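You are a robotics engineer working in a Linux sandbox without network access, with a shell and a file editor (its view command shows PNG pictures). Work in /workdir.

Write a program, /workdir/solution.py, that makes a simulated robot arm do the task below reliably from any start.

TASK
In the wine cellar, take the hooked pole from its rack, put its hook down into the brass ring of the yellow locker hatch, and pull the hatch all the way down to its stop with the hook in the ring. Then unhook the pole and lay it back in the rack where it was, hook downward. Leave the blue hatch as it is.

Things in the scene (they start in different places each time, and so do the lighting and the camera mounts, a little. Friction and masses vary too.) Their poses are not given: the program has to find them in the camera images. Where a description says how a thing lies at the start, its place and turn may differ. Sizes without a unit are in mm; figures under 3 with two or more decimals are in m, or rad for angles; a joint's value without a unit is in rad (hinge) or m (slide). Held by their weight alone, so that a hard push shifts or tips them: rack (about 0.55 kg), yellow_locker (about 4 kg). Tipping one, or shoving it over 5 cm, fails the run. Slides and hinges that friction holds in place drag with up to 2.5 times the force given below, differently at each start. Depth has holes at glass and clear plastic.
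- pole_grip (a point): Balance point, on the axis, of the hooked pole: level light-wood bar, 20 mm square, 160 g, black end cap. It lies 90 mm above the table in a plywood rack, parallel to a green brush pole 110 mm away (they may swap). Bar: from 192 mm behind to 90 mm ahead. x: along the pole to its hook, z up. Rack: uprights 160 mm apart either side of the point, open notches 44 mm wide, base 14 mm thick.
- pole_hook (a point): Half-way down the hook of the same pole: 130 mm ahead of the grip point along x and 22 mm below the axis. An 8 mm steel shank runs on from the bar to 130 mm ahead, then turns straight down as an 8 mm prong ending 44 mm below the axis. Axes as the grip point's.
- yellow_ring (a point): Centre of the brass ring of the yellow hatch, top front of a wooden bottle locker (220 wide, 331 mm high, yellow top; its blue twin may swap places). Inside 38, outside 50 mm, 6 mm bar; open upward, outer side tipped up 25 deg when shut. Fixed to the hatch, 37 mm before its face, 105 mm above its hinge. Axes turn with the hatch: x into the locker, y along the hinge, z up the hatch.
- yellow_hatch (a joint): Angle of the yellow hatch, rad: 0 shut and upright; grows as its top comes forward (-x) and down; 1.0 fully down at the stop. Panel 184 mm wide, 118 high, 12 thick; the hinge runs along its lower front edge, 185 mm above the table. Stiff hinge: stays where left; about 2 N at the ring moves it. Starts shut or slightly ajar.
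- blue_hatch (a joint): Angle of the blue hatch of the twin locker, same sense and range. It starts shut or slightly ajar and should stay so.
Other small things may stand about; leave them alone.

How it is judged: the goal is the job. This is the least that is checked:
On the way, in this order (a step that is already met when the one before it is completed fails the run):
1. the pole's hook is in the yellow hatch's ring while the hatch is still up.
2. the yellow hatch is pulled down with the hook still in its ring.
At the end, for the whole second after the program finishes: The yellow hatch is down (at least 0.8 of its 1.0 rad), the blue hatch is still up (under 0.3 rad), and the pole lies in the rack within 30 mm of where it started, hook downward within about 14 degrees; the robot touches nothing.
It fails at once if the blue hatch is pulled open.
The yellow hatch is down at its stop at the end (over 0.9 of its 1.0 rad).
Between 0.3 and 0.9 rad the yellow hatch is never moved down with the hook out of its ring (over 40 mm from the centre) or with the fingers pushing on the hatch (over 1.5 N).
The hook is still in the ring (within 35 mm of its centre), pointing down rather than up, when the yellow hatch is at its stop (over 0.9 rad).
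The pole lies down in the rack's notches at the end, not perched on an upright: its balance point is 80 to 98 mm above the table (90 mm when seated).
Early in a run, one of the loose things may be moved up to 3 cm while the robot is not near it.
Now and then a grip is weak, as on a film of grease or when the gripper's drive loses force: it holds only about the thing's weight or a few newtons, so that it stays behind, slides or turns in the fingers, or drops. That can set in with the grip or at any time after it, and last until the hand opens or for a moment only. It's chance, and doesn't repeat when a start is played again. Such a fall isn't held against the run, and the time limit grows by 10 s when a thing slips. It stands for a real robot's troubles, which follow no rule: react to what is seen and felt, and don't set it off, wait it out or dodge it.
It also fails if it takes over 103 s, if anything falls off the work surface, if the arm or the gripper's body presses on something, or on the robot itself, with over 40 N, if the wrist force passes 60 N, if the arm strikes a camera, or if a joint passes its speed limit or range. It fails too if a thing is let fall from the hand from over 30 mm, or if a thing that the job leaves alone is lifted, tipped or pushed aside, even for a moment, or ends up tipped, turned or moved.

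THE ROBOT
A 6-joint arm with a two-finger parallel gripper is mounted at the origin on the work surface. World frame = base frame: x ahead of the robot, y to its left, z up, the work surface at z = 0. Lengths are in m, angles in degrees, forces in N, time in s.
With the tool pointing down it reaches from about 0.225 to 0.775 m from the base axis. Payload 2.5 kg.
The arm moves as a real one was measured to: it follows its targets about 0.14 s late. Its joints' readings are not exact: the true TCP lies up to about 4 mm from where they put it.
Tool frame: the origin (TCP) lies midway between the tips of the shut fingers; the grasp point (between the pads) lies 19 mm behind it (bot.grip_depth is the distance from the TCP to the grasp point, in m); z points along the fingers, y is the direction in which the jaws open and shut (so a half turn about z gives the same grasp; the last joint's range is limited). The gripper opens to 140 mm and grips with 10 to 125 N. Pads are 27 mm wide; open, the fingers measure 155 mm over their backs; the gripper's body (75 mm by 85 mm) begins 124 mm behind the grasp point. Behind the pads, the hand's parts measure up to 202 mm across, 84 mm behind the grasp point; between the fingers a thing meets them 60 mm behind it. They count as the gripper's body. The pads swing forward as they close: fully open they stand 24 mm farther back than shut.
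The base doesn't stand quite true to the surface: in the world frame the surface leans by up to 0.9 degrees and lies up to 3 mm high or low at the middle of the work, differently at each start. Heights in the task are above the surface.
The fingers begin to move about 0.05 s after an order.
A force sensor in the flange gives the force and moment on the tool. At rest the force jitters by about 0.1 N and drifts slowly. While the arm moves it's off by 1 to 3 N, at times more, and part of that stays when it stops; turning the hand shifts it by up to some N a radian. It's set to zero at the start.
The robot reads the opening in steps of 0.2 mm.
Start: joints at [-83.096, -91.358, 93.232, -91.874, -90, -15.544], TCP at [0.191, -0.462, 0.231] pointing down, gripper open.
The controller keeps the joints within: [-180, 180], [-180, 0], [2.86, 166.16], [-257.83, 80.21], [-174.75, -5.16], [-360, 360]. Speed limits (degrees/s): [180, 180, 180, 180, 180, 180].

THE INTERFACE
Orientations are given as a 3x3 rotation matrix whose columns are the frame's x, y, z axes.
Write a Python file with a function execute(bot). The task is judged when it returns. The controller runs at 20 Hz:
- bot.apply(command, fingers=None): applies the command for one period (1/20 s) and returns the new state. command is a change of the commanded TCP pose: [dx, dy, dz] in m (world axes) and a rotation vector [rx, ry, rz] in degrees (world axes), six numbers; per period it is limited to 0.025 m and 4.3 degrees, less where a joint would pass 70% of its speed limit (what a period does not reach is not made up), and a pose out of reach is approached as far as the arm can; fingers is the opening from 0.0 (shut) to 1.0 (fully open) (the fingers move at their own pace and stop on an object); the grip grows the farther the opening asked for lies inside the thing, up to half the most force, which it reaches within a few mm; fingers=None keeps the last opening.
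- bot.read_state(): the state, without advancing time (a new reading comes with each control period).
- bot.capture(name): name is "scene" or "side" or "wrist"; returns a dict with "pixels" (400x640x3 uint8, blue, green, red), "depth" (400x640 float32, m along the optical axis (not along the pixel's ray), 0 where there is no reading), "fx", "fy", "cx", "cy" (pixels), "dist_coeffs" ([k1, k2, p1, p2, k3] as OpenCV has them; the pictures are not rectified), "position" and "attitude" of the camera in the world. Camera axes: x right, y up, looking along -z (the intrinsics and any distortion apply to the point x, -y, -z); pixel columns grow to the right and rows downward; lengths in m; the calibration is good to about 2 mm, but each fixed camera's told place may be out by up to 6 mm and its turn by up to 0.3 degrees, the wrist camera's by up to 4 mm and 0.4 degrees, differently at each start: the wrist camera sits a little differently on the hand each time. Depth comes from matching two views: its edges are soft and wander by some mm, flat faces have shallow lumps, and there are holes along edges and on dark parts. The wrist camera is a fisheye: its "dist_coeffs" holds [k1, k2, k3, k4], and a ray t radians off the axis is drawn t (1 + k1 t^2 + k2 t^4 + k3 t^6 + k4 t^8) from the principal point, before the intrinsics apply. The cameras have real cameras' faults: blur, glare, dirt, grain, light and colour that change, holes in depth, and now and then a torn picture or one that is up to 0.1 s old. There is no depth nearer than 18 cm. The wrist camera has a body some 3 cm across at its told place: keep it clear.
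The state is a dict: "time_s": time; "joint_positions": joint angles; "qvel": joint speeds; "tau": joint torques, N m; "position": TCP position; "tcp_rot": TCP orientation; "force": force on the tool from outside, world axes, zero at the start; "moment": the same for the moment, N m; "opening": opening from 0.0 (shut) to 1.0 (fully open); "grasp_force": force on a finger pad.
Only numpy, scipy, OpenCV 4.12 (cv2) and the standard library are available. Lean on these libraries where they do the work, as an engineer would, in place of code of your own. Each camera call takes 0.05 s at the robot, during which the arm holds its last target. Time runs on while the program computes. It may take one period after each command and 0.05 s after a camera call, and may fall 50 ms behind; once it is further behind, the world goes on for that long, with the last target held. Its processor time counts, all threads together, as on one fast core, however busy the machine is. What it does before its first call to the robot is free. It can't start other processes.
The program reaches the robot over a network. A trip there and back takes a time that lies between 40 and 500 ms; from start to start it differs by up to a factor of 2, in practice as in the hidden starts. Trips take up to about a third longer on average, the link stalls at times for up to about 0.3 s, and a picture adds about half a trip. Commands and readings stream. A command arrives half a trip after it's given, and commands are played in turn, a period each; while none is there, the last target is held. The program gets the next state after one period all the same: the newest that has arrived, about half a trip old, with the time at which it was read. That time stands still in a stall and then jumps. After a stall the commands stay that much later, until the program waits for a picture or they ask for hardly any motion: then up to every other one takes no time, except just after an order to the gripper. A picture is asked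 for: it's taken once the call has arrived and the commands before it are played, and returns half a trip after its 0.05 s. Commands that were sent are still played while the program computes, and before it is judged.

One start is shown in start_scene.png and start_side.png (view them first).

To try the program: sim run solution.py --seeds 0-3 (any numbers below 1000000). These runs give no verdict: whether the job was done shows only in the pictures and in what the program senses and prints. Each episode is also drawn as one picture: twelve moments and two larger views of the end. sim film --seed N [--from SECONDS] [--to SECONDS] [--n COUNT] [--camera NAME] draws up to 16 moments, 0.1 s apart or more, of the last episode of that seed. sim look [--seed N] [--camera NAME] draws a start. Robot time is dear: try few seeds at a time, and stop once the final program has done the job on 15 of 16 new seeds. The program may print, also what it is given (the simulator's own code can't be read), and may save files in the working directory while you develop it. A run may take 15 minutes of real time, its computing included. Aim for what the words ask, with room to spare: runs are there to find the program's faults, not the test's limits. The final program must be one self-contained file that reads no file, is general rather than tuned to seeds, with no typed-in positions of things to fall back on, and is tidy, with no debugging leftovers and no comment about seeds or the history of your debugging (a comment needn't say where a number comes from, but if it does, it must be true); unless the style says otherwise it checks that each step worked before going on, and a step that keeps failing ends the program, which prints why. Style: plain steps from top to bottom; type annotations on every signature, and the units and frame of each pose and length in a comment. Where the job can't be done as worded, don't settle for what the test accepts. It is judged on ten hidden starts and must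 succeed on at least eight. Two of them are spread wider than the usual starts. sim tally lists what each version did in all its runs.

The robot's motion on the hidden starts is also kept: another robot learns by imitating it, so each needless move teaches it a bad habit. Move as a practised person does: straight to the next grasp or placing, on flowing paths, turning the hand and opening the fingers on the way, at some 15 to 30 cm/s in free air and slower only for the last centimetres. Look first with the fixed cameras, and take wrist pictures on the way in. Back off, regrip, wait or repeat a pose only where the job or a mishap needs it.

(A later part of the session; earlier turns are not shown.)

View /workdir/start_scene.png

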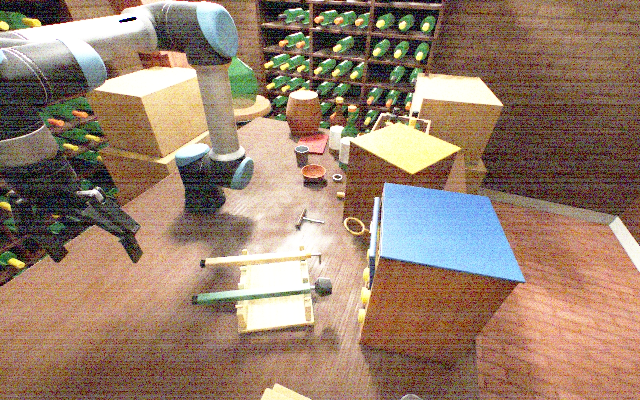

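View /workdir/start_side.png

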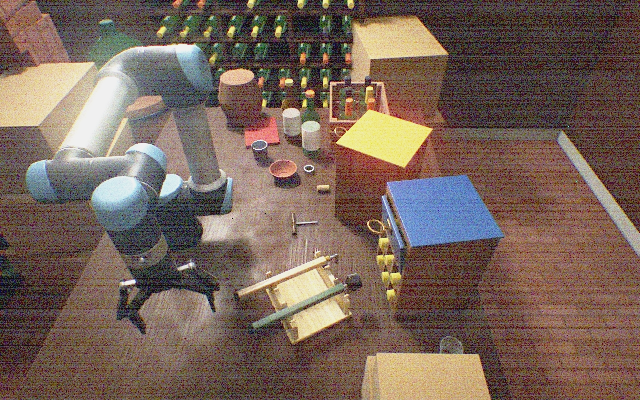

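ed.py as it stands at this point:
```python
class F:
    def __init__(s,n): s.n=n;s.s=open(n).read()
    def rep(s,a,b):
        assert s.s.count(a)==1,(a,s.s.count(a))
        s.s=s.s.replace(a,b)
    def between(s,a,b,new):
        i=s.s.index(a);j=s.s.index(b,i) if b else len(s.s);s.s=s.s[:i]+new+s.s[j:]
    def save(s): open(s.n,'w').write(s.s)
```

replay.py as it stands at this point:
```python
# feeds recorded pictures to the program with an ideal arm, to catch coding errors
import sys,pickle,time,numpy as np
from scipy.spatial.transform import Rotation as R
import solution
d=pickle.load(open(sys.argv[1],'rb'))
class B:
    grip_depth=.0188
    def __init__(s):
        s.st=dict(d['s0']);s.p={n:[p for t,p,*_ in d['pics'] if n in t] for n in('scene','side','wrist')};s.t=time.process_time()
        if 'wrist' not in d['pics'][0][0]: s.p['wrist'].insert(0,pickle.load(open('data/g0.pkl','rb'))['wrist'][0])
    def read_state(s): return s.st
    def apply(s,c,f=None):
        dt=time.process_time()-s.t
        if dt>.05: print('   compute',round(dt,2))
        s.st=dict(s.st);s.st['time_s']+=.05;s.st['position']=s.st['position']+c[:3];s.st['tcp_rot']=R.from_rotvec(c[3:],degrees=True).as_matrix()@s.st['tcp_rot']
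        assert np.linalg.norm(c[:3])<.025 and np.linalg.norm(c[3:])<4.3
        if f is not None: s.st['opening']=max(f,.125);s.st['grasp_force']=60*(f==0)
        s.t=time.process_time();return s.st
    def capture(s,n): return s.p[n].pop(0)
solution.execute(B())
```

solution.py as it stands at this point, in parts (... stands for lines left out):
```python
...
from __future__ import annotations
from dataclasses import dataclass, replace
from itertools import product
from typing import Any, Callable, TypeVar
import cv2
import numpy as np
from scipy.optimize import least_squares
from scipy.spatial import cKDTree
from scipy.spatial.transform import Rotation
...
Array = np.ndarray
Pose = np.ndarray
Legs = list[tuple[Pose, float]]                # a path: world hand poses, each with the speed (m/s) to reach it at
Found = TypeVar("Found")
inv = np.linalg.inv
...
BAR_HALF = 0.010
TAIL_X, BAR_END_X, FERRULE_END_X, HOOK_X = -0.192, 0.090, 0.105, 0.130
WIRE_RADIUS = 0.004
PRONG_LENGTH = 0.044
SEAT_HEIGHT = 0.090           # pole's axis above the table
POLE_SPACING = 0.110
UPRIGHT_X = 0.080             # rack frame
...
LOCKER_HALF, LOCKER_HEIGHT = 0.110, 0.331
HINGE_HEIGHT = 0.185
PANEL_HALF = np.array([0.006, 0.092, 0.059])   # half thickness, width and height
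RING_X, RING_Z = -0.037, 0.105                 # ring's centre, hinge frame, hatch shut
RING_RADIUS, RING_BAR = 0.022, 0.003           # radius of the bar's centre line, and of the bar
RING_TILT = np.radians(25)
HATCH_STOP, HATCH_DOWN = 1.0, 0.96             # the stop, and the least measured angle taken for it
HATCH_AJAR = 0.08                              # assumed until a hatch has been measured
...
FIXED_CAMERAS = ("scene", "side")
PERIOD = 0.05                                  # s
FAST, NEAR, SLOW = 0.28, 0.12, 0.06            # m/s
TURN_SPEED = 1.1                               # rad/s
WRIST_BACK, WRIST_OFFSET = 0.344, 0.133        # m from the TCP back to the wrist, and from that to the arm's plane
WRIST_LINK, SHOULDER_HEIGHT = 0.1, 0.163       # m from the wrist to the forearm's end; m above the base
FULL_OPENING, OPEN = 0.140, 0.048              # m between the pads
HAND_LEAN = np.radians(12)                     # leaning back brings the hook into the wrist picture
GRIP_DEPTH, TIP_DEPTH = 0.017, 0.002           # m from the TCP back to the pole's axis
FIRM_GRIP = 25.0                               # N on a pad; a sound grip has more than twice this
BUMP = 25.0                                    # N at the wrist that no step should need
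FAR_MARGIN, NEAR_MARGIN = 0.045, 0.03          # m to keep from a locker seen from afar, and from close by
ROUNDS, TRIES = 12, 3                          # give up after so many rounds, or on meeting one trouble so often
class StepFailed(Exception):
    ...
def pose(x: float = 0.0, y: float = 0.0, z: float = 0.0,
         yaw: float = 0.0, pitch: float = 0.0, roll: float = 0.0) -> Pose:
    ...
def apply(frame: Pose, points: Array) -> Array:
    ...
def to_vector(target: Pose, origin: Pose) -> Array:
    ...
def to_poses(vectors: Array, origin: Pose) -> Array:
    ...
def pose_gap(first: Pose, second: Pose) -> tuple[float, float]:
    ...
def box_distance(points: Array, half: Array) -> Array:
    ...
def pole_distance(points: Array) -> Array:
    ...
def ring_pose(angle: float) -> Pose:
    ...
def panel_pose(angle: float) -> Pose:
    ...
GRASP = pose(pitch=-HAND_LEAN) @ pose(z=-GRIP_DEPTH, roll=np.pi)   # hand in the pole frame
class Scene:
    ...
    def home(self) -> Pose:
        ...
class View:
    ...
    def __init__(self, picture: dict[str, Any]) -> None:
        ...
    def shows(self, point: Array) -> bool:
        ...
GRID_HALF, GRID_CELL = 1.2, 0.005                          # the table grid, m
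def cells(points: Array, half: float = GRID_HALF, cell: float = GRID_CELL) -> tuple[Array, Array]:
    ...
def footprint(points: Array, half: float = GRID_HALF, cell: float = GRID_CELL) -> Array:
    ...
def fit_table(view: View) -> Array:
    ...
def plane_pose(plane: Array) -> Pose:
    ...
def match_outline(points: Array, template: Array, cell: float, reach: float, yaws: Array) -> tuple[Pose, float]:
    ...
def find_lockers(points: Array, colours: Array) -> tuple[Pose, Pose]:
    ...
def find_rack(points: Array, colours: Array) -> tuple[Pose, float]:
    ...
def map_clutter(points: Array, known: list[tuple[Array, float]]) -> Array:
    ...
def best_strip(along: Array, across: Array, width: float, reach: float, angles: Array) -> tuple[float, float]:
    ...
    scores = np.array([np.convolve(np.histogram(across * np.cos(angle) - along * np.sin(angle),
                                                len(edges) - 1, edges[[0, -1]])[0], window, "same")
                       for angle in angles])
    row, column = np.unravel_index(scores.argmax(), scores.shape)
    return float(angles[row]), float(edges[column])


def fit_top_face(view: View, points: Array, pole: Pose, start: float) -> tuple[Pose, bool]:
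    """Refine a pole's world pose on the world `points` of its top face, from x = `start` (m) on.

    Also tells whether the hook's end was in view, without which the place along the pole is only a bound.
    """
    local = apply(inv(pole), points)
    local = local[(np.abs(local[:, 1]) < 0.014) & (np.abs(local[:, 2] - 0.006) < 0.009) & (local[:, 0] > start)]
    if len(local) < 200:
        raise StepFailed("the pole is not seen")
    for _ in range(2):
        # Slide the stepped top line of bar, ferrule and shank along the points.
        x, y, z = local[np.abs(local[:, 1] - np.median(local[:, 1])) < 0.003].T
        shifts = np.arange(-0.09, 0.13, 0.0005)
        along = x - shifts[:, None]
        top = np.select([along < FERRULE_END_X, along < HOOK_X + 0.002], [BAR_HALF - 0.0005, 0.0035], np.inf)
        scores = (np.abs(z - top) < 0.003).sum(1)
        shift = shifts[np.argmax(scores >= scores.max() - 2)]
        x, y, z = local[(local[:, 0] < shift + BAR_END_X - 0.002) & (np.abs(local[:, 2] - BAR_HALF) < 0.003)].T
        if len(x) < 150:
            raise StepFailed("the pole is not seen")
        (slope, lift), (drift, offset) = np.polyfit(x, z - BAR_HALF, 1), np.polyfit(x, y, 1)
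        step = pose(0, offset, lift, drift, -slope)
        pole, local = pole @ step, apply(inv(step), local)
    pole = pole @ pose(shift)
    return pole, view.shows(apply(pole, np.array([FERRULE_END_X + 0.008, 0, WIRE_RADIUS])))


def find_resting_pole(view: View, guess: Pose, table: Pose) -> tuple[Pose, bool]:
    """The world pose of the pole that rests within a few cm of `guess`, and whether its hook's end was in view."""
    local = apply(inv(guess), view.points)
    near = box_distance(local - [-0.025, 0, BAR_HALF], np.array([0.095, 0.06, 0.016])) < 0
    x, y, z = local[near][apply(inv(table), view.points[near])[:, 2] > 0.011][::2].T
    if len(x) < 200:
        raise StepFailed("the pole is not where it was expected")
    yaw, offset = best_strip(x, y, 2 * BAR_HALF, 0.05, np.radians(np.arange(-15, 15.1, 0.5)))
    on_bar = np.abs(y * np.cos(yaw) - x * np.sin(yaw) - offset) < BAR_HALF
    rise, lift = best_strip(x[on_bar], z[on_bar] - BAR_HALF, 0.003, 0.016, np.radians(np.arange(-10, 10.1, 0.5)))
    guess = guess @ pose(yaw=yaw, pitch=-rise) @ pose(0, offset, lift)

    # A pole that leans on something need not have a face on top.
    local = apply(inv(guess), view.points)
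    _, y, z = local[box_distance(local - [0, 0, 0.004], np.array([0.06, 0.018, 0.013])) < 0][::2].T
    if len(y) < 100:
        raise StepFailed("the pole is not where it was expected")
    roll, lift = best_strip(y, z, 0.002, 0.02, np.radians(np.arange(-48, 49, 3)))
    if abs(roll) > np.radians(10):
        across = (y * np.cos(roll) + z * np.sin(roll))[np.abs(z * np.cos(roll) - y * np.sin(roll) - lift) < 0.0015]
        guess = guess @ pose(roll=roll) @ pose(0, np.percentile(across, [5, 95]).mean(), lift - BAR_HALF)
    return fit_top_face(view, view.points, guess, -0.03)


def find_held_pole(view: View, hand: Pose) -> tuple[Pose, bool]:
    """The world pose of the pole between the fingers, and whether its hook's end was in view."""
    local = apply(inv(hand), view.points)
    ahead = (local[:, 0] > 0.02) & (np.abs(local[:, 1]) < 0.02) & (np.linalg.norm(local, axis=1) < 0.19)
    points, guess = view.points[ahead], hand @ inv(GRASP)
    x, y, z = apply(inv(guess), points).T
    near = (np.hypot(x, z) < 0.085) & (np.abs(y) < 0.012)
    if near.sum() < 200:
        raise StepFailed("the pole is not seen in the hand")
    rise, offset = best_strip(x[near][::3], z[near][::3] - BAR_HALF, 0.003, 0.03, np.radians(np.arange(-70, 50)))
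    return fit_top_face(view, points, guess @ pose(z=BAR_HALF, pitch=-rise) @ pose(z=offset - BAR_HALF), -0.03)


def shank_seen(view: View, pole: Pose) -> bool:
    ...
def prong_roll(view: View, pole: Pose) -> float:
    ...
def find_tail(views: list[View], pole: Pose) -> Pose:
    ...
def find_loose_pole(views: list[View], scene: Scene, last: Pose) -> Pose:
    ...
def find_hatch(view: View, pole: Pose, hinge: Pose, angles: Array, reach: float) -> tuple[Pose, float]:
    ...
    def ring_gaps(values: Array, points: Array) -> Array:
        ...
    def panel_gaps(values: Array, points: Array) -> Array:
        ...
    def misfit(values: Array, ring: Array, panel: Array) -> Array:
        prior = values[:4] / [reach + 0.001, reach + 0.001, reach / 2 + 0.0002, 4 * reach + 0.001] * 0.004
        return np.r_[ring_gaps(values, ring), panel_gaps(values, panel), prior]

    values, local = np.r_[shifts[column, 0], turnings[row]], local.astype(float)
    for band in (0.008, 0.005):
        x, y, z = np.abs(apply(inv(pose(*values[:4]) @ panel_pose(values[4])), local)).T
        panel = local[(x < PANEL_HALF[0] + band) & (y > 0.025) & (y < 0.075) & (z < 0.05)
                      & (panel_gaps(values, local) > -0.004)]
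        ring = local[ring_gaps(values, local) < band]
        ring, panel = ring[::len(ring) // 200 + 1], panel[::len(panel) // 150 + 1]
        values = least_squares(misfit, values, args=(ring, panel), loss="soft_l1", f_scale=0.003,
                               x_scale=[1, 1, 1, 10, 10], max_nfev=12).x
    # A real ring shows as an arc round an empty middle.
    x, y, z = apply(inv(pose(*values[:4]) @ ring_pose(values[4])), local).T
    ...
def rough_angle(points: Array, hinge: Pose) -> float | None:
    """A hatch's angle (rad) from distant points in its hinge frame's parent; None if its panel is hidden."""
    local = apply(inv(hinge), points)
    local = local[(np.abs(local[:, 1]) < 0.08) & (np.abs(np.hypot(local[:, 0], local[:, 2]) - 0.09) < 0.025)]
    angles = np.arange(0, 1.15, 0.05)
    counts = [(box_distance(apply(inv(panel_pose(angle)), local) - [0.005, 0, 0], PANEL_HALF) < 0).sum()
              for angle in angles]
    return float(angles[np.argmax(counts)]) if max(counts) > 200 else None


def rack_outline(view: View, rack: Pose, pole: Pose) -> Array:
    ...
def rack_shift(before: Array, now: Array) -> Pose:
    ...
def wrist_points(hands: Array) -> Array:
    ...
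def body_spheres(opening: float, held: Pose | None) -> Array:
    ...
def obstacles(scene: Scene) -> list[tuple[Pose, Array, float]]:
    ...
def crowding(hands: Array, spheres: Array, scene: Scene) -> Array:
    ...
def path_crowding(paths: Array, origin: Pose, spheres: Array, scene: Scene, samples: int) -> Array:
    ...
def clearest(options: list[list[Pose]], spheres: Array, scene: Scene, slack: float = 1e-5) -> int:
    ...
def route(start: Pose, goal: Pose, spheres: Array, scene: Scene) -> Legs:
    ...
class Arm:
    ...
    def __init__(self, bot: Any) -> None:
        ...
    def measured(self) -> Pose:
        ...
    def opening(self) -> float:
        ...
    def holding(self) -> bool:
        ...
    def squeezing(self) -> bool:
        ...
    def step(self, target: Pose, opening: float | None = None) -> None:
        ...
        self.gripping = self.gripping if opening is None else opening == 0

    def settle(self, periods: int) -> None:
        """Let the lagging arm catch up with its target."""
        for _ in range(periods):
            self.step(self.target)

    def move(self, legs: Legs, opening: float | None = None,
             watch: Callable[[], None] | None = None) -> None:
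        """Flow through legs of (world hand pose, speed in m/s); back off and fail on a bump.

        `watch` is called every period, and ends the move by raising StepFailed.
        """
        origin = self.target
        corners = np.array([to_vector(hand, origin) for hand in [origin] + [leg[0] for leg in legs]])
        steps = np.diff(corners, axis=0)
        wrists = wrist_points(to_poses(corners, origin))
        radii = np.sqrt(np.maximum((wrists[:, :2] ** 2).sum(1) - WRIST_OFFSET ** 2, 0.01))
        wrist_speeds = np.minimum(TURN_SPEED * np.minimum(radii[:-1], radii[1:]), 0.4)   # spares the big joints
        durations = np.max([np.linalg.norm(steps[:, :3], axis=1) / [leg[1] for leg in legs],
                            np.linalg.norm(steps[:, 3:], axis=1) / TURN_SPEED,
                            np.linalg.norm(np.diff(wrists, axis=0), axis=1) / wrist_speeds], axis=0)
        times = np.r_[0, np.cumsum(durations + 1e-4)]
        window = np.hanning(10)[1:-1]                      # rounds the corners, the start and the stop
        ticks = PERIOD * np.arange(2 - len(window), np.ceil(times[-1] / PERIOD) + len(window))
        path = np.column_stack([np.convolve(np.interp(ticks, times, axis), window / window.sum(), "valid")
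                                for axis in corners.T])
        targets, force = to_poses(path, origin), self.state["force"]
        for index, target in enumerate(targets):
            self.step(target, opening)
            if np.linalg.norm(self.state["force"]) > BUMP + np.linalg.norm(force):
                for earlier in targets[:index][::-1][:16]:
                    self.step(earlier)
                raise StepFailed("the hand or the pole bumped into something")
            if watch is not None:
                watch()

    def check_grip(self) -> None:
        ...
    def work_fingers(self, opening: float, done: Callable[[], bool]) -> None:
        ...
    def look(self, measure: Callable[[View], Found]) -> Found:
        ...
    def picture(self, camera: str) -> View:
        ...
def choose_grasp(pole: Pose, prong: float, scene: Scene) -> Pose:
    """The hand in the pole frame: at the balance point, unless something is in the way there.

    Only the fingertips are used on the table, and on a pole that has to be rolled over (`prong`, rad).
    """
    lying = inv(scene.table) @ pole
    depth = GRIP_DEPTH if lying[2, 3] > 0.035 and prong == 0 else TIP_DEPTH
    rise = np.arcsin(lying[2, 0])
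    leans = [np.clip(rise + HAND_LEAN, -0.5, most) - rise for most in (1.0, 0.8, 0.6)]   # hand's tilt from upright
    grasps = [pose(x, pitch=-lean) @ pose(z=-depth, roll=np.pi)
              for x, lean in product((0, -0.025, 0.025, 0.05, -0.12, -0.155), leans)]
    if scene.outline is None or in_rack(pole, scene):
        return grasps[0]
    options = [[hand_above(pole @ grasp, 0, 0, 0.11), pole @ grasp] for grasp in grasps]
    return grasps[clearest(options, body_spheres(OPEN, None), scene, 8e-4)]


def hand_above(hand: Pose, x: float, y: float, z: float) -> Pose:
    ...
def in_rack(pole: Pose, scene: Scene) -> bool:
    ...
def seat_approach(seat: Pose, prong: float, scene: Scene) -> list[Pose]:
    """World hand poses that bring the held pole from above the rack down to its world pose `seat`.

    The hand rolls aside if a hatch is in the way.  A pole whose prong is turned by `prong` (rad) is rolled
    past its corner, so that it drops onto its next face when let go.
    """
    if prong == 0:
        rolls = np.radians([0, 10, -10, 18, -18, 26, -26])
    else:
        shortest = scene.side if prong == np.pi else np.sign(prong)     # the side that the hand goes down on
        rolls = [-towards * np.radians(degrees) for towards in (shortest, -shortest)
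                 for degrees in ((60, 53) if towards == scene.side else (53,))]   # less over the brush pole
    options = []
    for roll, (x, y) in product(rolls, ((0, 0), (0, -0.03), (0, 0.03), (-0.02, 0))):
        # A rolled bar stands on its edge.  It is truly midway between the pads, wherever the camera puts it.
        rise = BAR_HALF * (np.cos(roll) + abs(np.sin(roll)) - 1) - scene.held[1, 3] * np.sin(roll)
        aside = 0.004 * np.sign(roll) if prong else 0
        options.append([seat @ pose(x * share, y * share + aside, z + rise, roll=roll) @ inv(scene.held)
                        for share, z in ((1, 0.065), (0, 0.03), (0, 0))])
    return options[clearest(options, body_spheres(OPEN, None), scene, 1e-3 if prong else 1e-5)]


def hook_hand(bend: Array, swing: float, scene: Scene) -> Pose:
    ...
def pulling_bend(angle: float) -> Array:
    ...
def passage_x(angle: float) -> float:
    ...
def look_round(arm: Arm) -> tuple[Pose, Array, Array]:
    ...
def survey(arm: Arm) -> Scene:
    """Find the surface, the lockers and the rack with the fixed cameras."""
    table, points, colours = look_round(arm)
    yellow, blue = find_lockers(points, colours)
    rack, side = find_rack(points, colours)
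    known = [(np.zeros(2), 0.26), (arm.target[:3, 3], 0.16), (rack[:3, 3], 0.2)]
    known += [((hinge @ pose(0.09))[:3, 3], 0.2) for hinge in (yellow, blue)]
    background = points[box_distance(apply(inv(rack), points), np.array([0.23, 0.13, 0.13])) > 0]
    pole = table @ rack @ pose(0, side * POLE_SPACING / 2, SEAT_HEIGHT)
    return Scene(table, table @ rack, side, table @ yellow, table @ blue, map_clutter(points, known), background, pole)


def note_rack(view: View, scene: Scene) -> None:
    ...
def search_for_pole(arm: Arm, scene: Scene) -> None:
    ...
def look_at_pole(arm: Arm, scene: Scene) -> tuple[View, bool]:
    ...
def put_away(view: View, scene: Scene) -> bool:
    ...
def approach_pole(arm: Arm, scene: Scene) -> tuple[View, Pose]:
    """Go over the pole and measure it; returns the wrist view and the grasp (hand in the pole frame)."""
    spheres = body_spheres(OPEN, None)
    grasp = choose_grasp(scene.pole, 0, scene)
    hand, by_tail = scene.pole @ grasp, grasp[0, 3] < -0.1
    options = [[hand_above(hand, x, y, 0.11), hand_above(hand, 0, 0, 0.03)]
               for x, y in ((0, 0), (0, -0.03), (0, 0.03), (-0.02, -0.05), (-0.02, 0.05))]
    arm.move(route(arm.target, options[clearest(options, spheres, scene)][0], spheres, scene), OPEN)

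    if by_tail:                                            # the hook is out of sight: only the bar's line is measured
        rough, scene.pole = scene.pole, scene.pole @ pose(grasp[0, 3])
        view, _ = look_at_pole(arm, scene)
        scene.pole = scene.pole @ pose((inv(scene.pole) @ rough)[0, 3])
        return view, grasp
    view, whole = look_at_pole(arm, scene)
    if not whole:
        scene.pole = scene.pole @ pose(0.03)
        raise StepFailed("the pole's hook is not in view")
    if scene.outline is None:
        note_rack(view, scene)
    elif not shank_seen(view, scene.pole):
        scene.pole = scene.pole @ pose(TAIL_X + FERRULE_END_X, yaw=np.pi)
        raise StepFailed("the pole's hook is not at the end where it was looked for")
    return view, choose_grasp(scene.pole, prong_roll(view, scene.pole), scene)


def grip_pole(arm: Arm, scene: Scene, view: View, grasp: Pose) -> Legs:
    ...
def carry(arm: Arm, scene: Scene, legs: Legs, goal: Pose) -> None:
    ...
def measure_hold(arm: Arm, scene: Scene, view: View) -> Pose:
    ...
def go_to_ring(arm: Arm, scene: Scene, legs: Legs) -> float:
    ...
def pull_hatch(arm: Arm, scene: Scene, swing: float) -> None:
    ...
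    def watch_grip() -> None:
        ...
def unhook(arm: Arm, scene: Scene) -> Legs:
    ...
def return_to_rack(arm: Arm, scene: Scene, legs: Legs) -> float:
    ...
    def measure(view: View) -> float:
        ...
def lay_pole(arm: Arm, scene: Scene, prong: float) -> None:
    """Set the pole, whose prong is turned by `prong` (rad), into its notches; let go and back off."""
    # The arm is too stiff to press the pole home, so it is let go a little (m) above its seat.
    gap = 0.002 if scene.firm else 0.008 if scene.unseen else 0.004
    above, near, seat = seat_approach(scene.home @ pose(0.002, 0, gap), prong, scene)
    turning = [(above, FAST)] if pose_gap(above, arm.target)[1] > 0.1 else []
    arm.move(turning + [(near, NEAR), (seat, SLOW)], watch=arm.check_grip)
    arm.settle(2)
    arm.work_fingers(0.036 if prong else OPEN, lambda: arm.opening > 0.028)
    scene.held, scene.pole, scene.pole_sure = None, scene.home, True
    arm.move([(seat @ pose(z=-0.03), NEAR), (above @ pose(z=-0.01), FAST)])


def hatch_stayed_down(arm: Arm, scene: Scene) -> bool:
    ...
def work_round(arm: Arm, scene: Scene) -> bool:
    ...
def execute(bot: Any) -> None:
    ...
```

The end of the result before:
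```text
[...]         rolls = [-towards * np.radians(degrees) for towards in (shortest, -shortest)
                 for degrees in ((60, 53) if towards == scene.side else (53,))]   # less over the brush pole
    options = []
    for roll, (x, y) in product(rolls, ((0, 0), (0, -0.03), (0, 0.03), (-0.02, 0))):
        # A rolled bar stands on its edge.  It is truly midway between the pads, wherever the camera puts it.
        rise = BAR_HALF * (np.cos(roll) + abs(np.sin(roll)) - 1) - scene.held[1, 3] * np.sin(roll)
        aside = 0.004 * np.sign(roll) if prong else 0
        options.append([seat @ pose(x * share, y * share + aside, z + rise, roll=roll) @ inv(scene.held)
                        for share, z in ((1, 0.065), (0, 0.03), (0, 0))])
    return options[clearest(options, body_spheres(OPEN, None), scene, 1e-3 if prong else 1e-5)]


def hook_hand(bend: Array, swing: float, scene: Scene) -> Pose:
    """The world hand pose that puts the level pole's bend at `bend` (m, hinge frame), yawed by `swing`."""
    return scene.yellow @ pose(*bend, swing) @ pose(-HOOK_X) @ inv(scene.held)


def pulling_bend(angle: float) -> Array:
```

```bash
cd /workdir; python3 - <<'E'
from ed import F
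f=F('solution.py')
f.rep("pole: Pose, start: float) -> tuple[Pose, bool]:\n    \"\"\"Refine a pole's world pose on the world `points` of its top face, from x = `start` (m) on.","pole: Pose) -> tuple[Pose, bool]:\n    \"\"\"Refine a pole's world pose on the world `points` (m) of the front half of its top face.")
f.rep("(local[:, 0] > start)]","(local[:, 0] > -0.03)]")
f.rep("guess, -0.03)","guess)");f.rep("offset - BAR_HALF), -0.03)","offset - BAR_HALF))")
f.rep("max_nfev=12).x\n","max_nfev=12).x\n\n")
f.rep('"""A hatch\'s angle (rad) from distant points in its hinge frame\'s parent; None if its panel is hidden."""','"""A hatch\'s angle (rad) from fixed-camera points (m) and its hinge, both table frame; None if hidden."""')
f.rep("    def move(self, legs: Legs, opening: float | None = None,\n             watch","    def move(self, legs: Legs, opening: float | None = None, watch")
f.rep("for x, y in ((0, 0), (0, -0.03), (0, 0.03), (-0.02, -0.05), (-0.02, 0.05))]","for x, y in ((0, 0), (0, -0.03), (0, 0.03), (-0.02, -0.05), (-0.02, 0.05))]   # m, pole frame")
f.rep("for share, z in ((1, 0.065), (0, 0.03), (0, 0))])","for share, z in ((1, 0.065), (0, 0.03), (0, 0))])   # m, in the seat's frame")
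f.rep("for x, lean in product((0, -0.025, 0.025, 0.05, -0.12, -0.155), leans)]","for x, lean in product((0, -0.025, 0.025, 0.05, -0.12, -0.155), leans)]   # x: m along the pole")
f.rep("(above @ pose(z=-0.01), FAST)])","(above @ pose(z=-0.01), FAST)])   # m, hand frame")
f.rep("# hand's tilt from upright","# rad, limiting the tilt")
f.rep("(rack[:3, 3], 0.2)]\n","(rack[:3, 3], 0.2)]   # robot, hand, rack; m, table frame\n")
f.save()
E
awk 'length>120' solution.py; python3 replay.py data/m_12.pkl | grep -v compute; md5sum solution.py
for s in 100,101 102,103 104,105 106,107; do sim run solution.py --seeds $s 2>&1 | tee -a logs/final.log; done
```

```text
the yellow hatch is at 1.00 rad
done: the yellow hatch is down and the pole is back in its rack
8e34220bf231ad6e83caa071b9da2bb1  solution.py
seed 100: ran (23.33 s, 1.58 s of it while the program computed)
  peaks (forces smoothed over 0.04 s; joint_speed as a share of its limit): {'wrist_N': 5.28, 'joint_speed': 0.35}
  printed:
    the yellow hatch is at 0.99 rad
    done: the yellow hatch is down and the pole is back in its rack
seed 101: ran (23.07 s, 0.81 s of it while the program computed)
  peaks (forces smoothed over 0.04 s; joint_speed as a share of its limit): {'wrist_N': 8.41, 'joint_speed': 0.41}
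  printed:
    the yellow hatch is at 1.00 rad
    done: the yellow hatch is down and the pole is back in its rack
seed 100 drawn, picture: /workdir/pics/film_50_100.png
seed 101 drawn, picture: /workdir/pics/film_50_101.png
2 run
seed 102: ran (23.07 s, 1.03 s of it while the program computed)
  peaks (forces smoothed over 0.04 s; joint_speed as a share of its limit): {'wrist_N': 8.41, 'joint_speed': 0.33}
  printed:
    the yellow hatch is at 0.99 rad
    done: the yellow hatch is down and the pole is back in its rack
seed 103: ran (20.74 s, 1.1 s of it while the program computed)
  peaks (forces smoothed over 0.04 s; joint_speed as a share of its limit): {'wrist_N': 4.92, 'joint_speed': 0.23}
  printed:
    the yellow hatch is at 1.00 rad
    done: the yellow hatch is down and the pole is back in its rack
seed 102 drawn, picture: /workdir/pics/film_52_102.png
seed 103 drawn, picture: /workdir/pics/film_52_103.png
2 run
seed 104: ran (21.26 s, 1.29 s of it while the program computed)
  peaks (forces smoothed over 0.04 s; joint_speed as a share of its limit): {'wrist_N': 6.23, 'joint_speed': 0.26}
  printed:
    the yellow hatch is at 1.00 rad
    done: the yellow hatch is down and the pole is back in its rack
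seed 105: ran (20.13 s, 0.82 s of it while the program computed)
  peaks (forces smoothed over 0.04 s; joint_speed as a share of its limit): {'wrist_N': 6.52, 'joint_speed': 0.26}
  printed:
    the yellow hatch is at 0.99 rad
    done: the yellow hatch is down and the pole is back in its rack
seed 104 drawn, picture: /workdir/pics/film_54_104.png
seed 105 drawn, picture: /workdir/pics/film_54_105.png
2 run
seed 106: ran (20.47 s, 0.89 s of it while the program computed)
  peaks (forces smoothed over 0.04 s; joint_speed as a share of its limit): {'wrist_N': 5.63, 'joint_speed': 0.3}
  printed:
    the yellow hatch is at 1.00 rad
    done: the yellow hatch is down and the pole is back in its rack
seed 107: ran (19.48 s, 1.12 s of it while the program computed)
  peaks (forces smoothed over 0.04 s; joint_speed as a share of its limit): {'wrist_N': 6.03, 'joint_speed': 0.42}
  printed:
    the yellow hatch is at 1.00 rad
    done: the yellow hatch is down and the pole is back in its rack
seed 106 drawn, picture: /workdir/pics/film_56_106.png
seed 107 drawn, picture: /workdir/pics/film_56_107.png
2 run
```

```bash
cd /workdir; for s in 108,109 110,111 112,113 114,115; do sim run solution.py --seeds $s 2>&1 | tee -a logs/final.log; done; sim tally
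```

```text
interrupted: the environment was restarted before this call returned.
```

Call bash:
```json
{"restart": true}
```

```bash
cd /workdir; md5sum solution.py; python3 -c "import ast;ast.parse(open('solution.py').read());print('parses')"; grep -n "print(\|open(\|seed" solution.py; echo; sed -n '/^seed 108/,$p' logs/final.log; ls pics | grep film_ | tail -30; timeout 60 sim tally
```

```text
8e34220bf231ad6e83caa071b9da2bb1  solution.py
parses
204:def footprint(points: Array, half: float = GRID_HALF, cell: float = GRID_CELL) -> Array:
236:        grid = footprint(apply(pose(yaw=-yaw), points), half, cell).astype("f4")
254:        dense = cv2.boxFilter(footprint(left).astype("f4"), -1, (41, 41))
278:    tall = cv2.dilate(footprint(points[(height > 0.135) & (height < 0.19)]), np.ones((5, 5)))
282:    count, _, stats, centres = cv2.connectedComponentsWithStats(cv2.dilate(footprint(points), np.ones((3, 3))))
543:        template = cv2.GaussianBlur(footprint(before, 0.19, cell).astype("f4"), (3, 3), 0) - 0.2
919:        print("the grip is weak; gripping again")
952:        print(f"the grip is weak: the pole has moved in it by {slide * 1000:.0f} mm, {np.degrees(turn):.0f} degrees")
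1003:    print(f"the yellow hatch is at {scene.angle:.2f} rad")
1054:        print("the arm hides the hatch; going by the wrist camera's last sight of it")
1100:                print("done: the yellow hatch is down and the pole is back in its rack")
1102:            print(f"{arm.state['time_s']:.1f} s: the pole is laid down, but the job needs another round")
1105:            print(f"{arm.state['time_s']:.1f} s: {trouble}")
1108:                print(f"giving up after {TRIES} tries: {trouble}")
1110:    print(f"giving up: the job is not done after {ROUNDS} rounds")

film_26_5.png
film_28_4.png
film_28_5.png
film_30_6.png
film_30_7.png
film_32_9.png
film_34_8.png
film_34_9.png
film_36_8.png
film_36_9.png
film_38_8.png
film_38_9.png
film_40_1.png
film_40_8.png
film_42_10.png
film_42_5.png
film_44_1.png
film_44_11.png
film_46_12.png
film_46_13.png
film_48_14.png
film_48_15.png
film_50_100.png
film_50_101.png
film_52_102.png
film_52_103.png
film_54_104.png
film_54_105.png
film_56_106.png
film_56_107.png
versions 1-4: 11 runs
version 5, dev.py: 6 runs, on seeds 0-1,3-5,10; peak wrist force 8 N, highest fall 0 mm, largest shift of a thing to be left alone 6 mm
version 6, dev.py: 2 runs, on seeds 4-5; peak wrist force 8 N, highest fall 163 mm, largest shift of a thing to be left alone 57 mm
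version 7, dev.py: 2 runs, on seeds 6-7; peak wrist force 6 N, highest fall 1 mm, largest shift of a thing to be left alone 3 mm
version 8, dev.py: 2 runs, on seeds 8-9; peak wrist force 6 N, highest fall 35 mm, largest shift of a thing to be left alone 634 mm
version 9, dev.py: 2 runs, on seeds 8-9; peak wrist force 6 N, highest fall 31 mm, largest shift of a thing to be left alone 93 mm
version 10, dev.py: 2 runs, on seeds 8-9; peak wrist force 6 N, highest fall 98 mm, largest shift of a thing to be left alone 612 mm
version 11, dev.py: 2 runs, on seeds 8-9; peak wrist force 61 N, highest fall 87 mm, largest shift of a thing to be left alone 219 mm
version 12, dev.py: 4 runs, on seeds 1,5,8,10; peak wrist force 10 N, highest fall 133 mm, largest shift of a thing to be left alone 431 mm
version 13, dev.py: 2 runs, on seeds 1,11; peak wrist force 33 N, highest fall 77 mm, largest shift of a thing to be left alone 87 mm
version 14, dev.py: 2 runs, on seeds 12-13; peak wrist force 5 N, highest fall 0 mm, largest shift of a thing to be left alone 3 mm
version 15, dev.py: 2 runs, on seeds 14-15; peak wrist force 5 N, highest fall 0 mm, largest shift of a thing to be left alone 4 mm
version 16, solution.py as it stands: 10 runs, on seeds 100-109; peak wrist force 8 N, highest fall 0 mm, largest shift of a thing to be left alone 4 mm
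```

```bash
cd /workdir; python3 - <<'E'
import cv2,glob,numpy as np
ims=[cv2.resize(cv2.imread(glob.glob(f'pics/film_*_{s}.png')[0])[675:],None,fx=.7,fy=.7,interpolation=cv2.INTER_AREA) for s in range(100,108)]
cv2.imwrite('pics/m0.png',np.vstack([np.hstack(ims[i:i+2]) for i in range(0,8,2)]))
E
timeout 400 sim run solution.py --seeds 108,109 2>&1 | tee -a logs/final.log; echo finished
```

View /workdir/pics/m0.png

```text
seed 108: ran (20.68 s, 0.82 s of it while the program computed)
  peaks (forces smoothed over 0.04 s; joint_speed as a share of its limit): {'wrist_N': 5.04, 'joint_speed': 0.42}
  printed:
    the yellow hatch is at 1.00 rad
    done: the yellow hatch is down and the pole is back in its rack
seed 109: ran (22.42 s, 1.04 s of it while the program computed)
  peaks (forces smoothed over 0.04 s; joint_speed as a share of its limit): {'wrist_N': 5.78, 'joint_speed': 0.37}
  printed:
    the yellow hatch is at 1.00 rad
    done: the yellow hatch is down and the pole is back in its rack
seed 108 drawn, picture: /workdir/pics/film_60_108.png
seed 109 drawn, picture: /workdir/pics/film_60_109.png
2 run
finished
```

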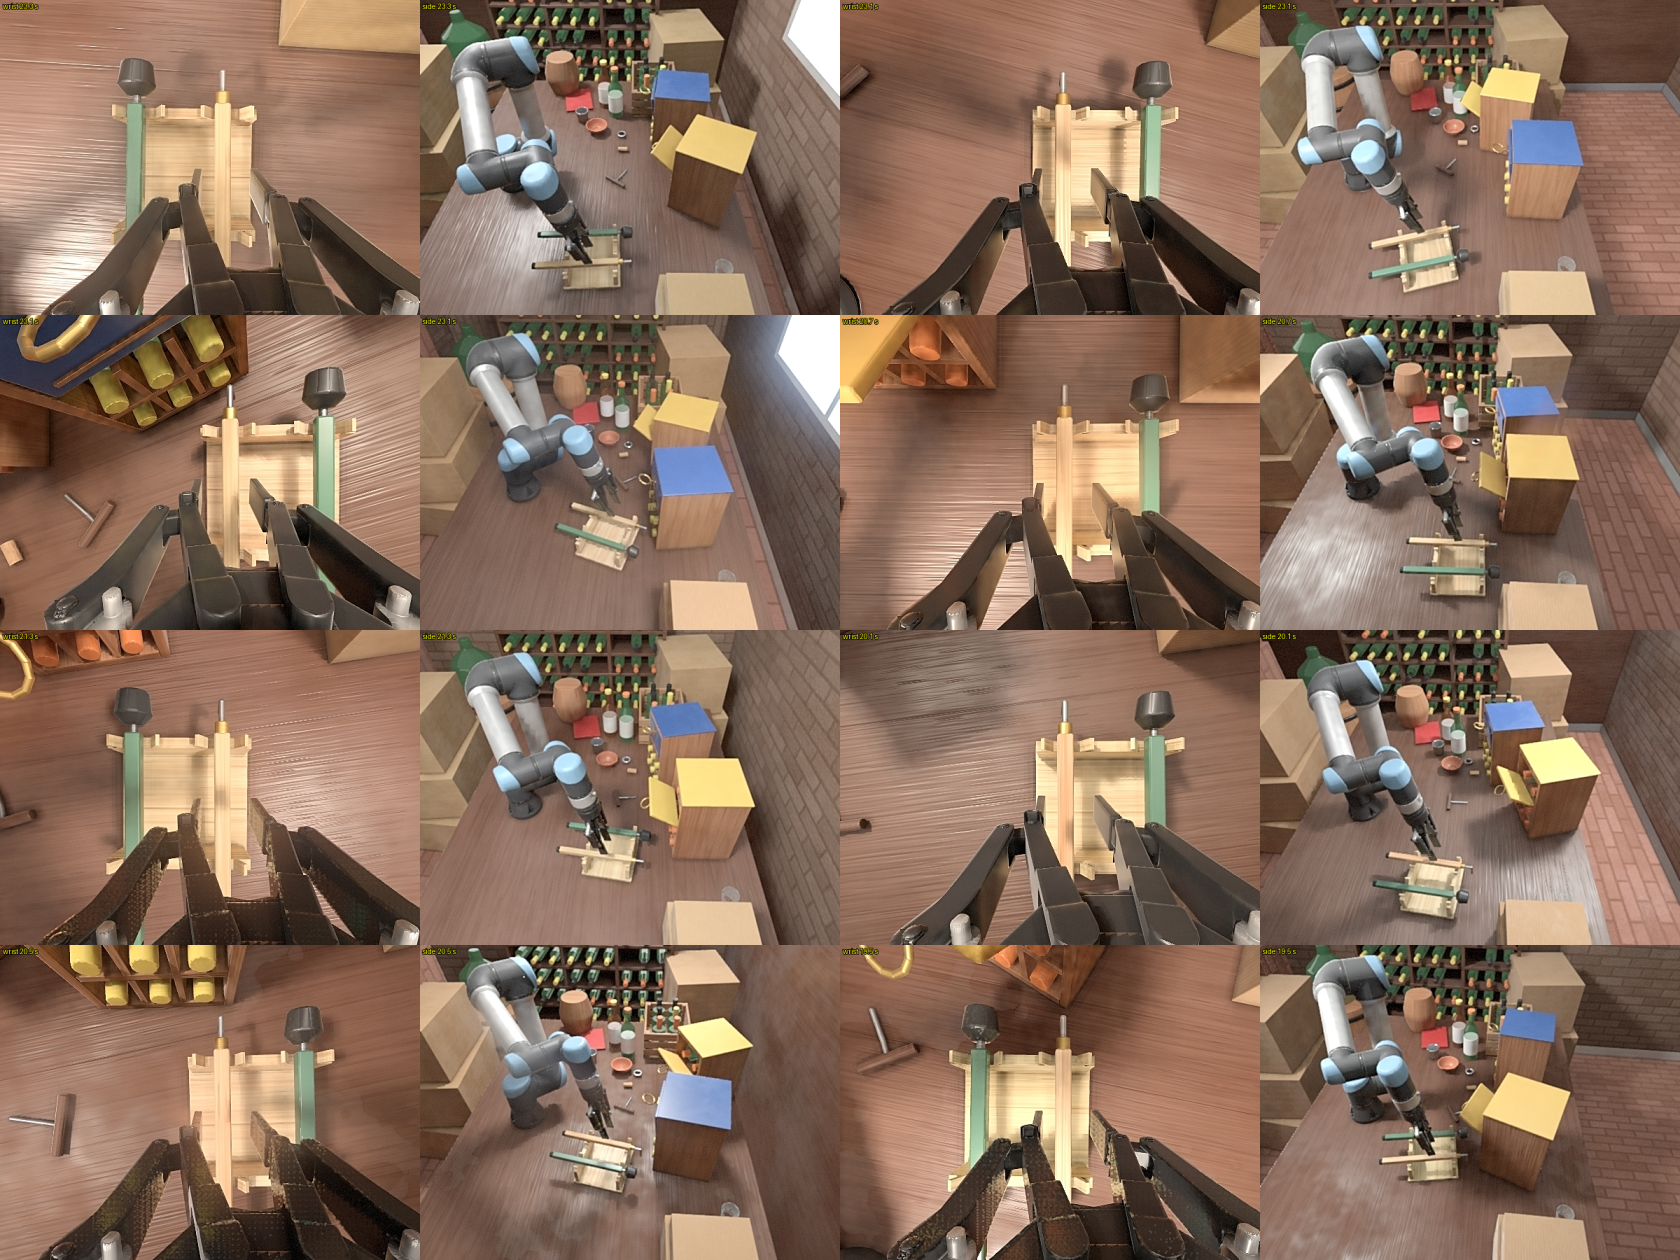

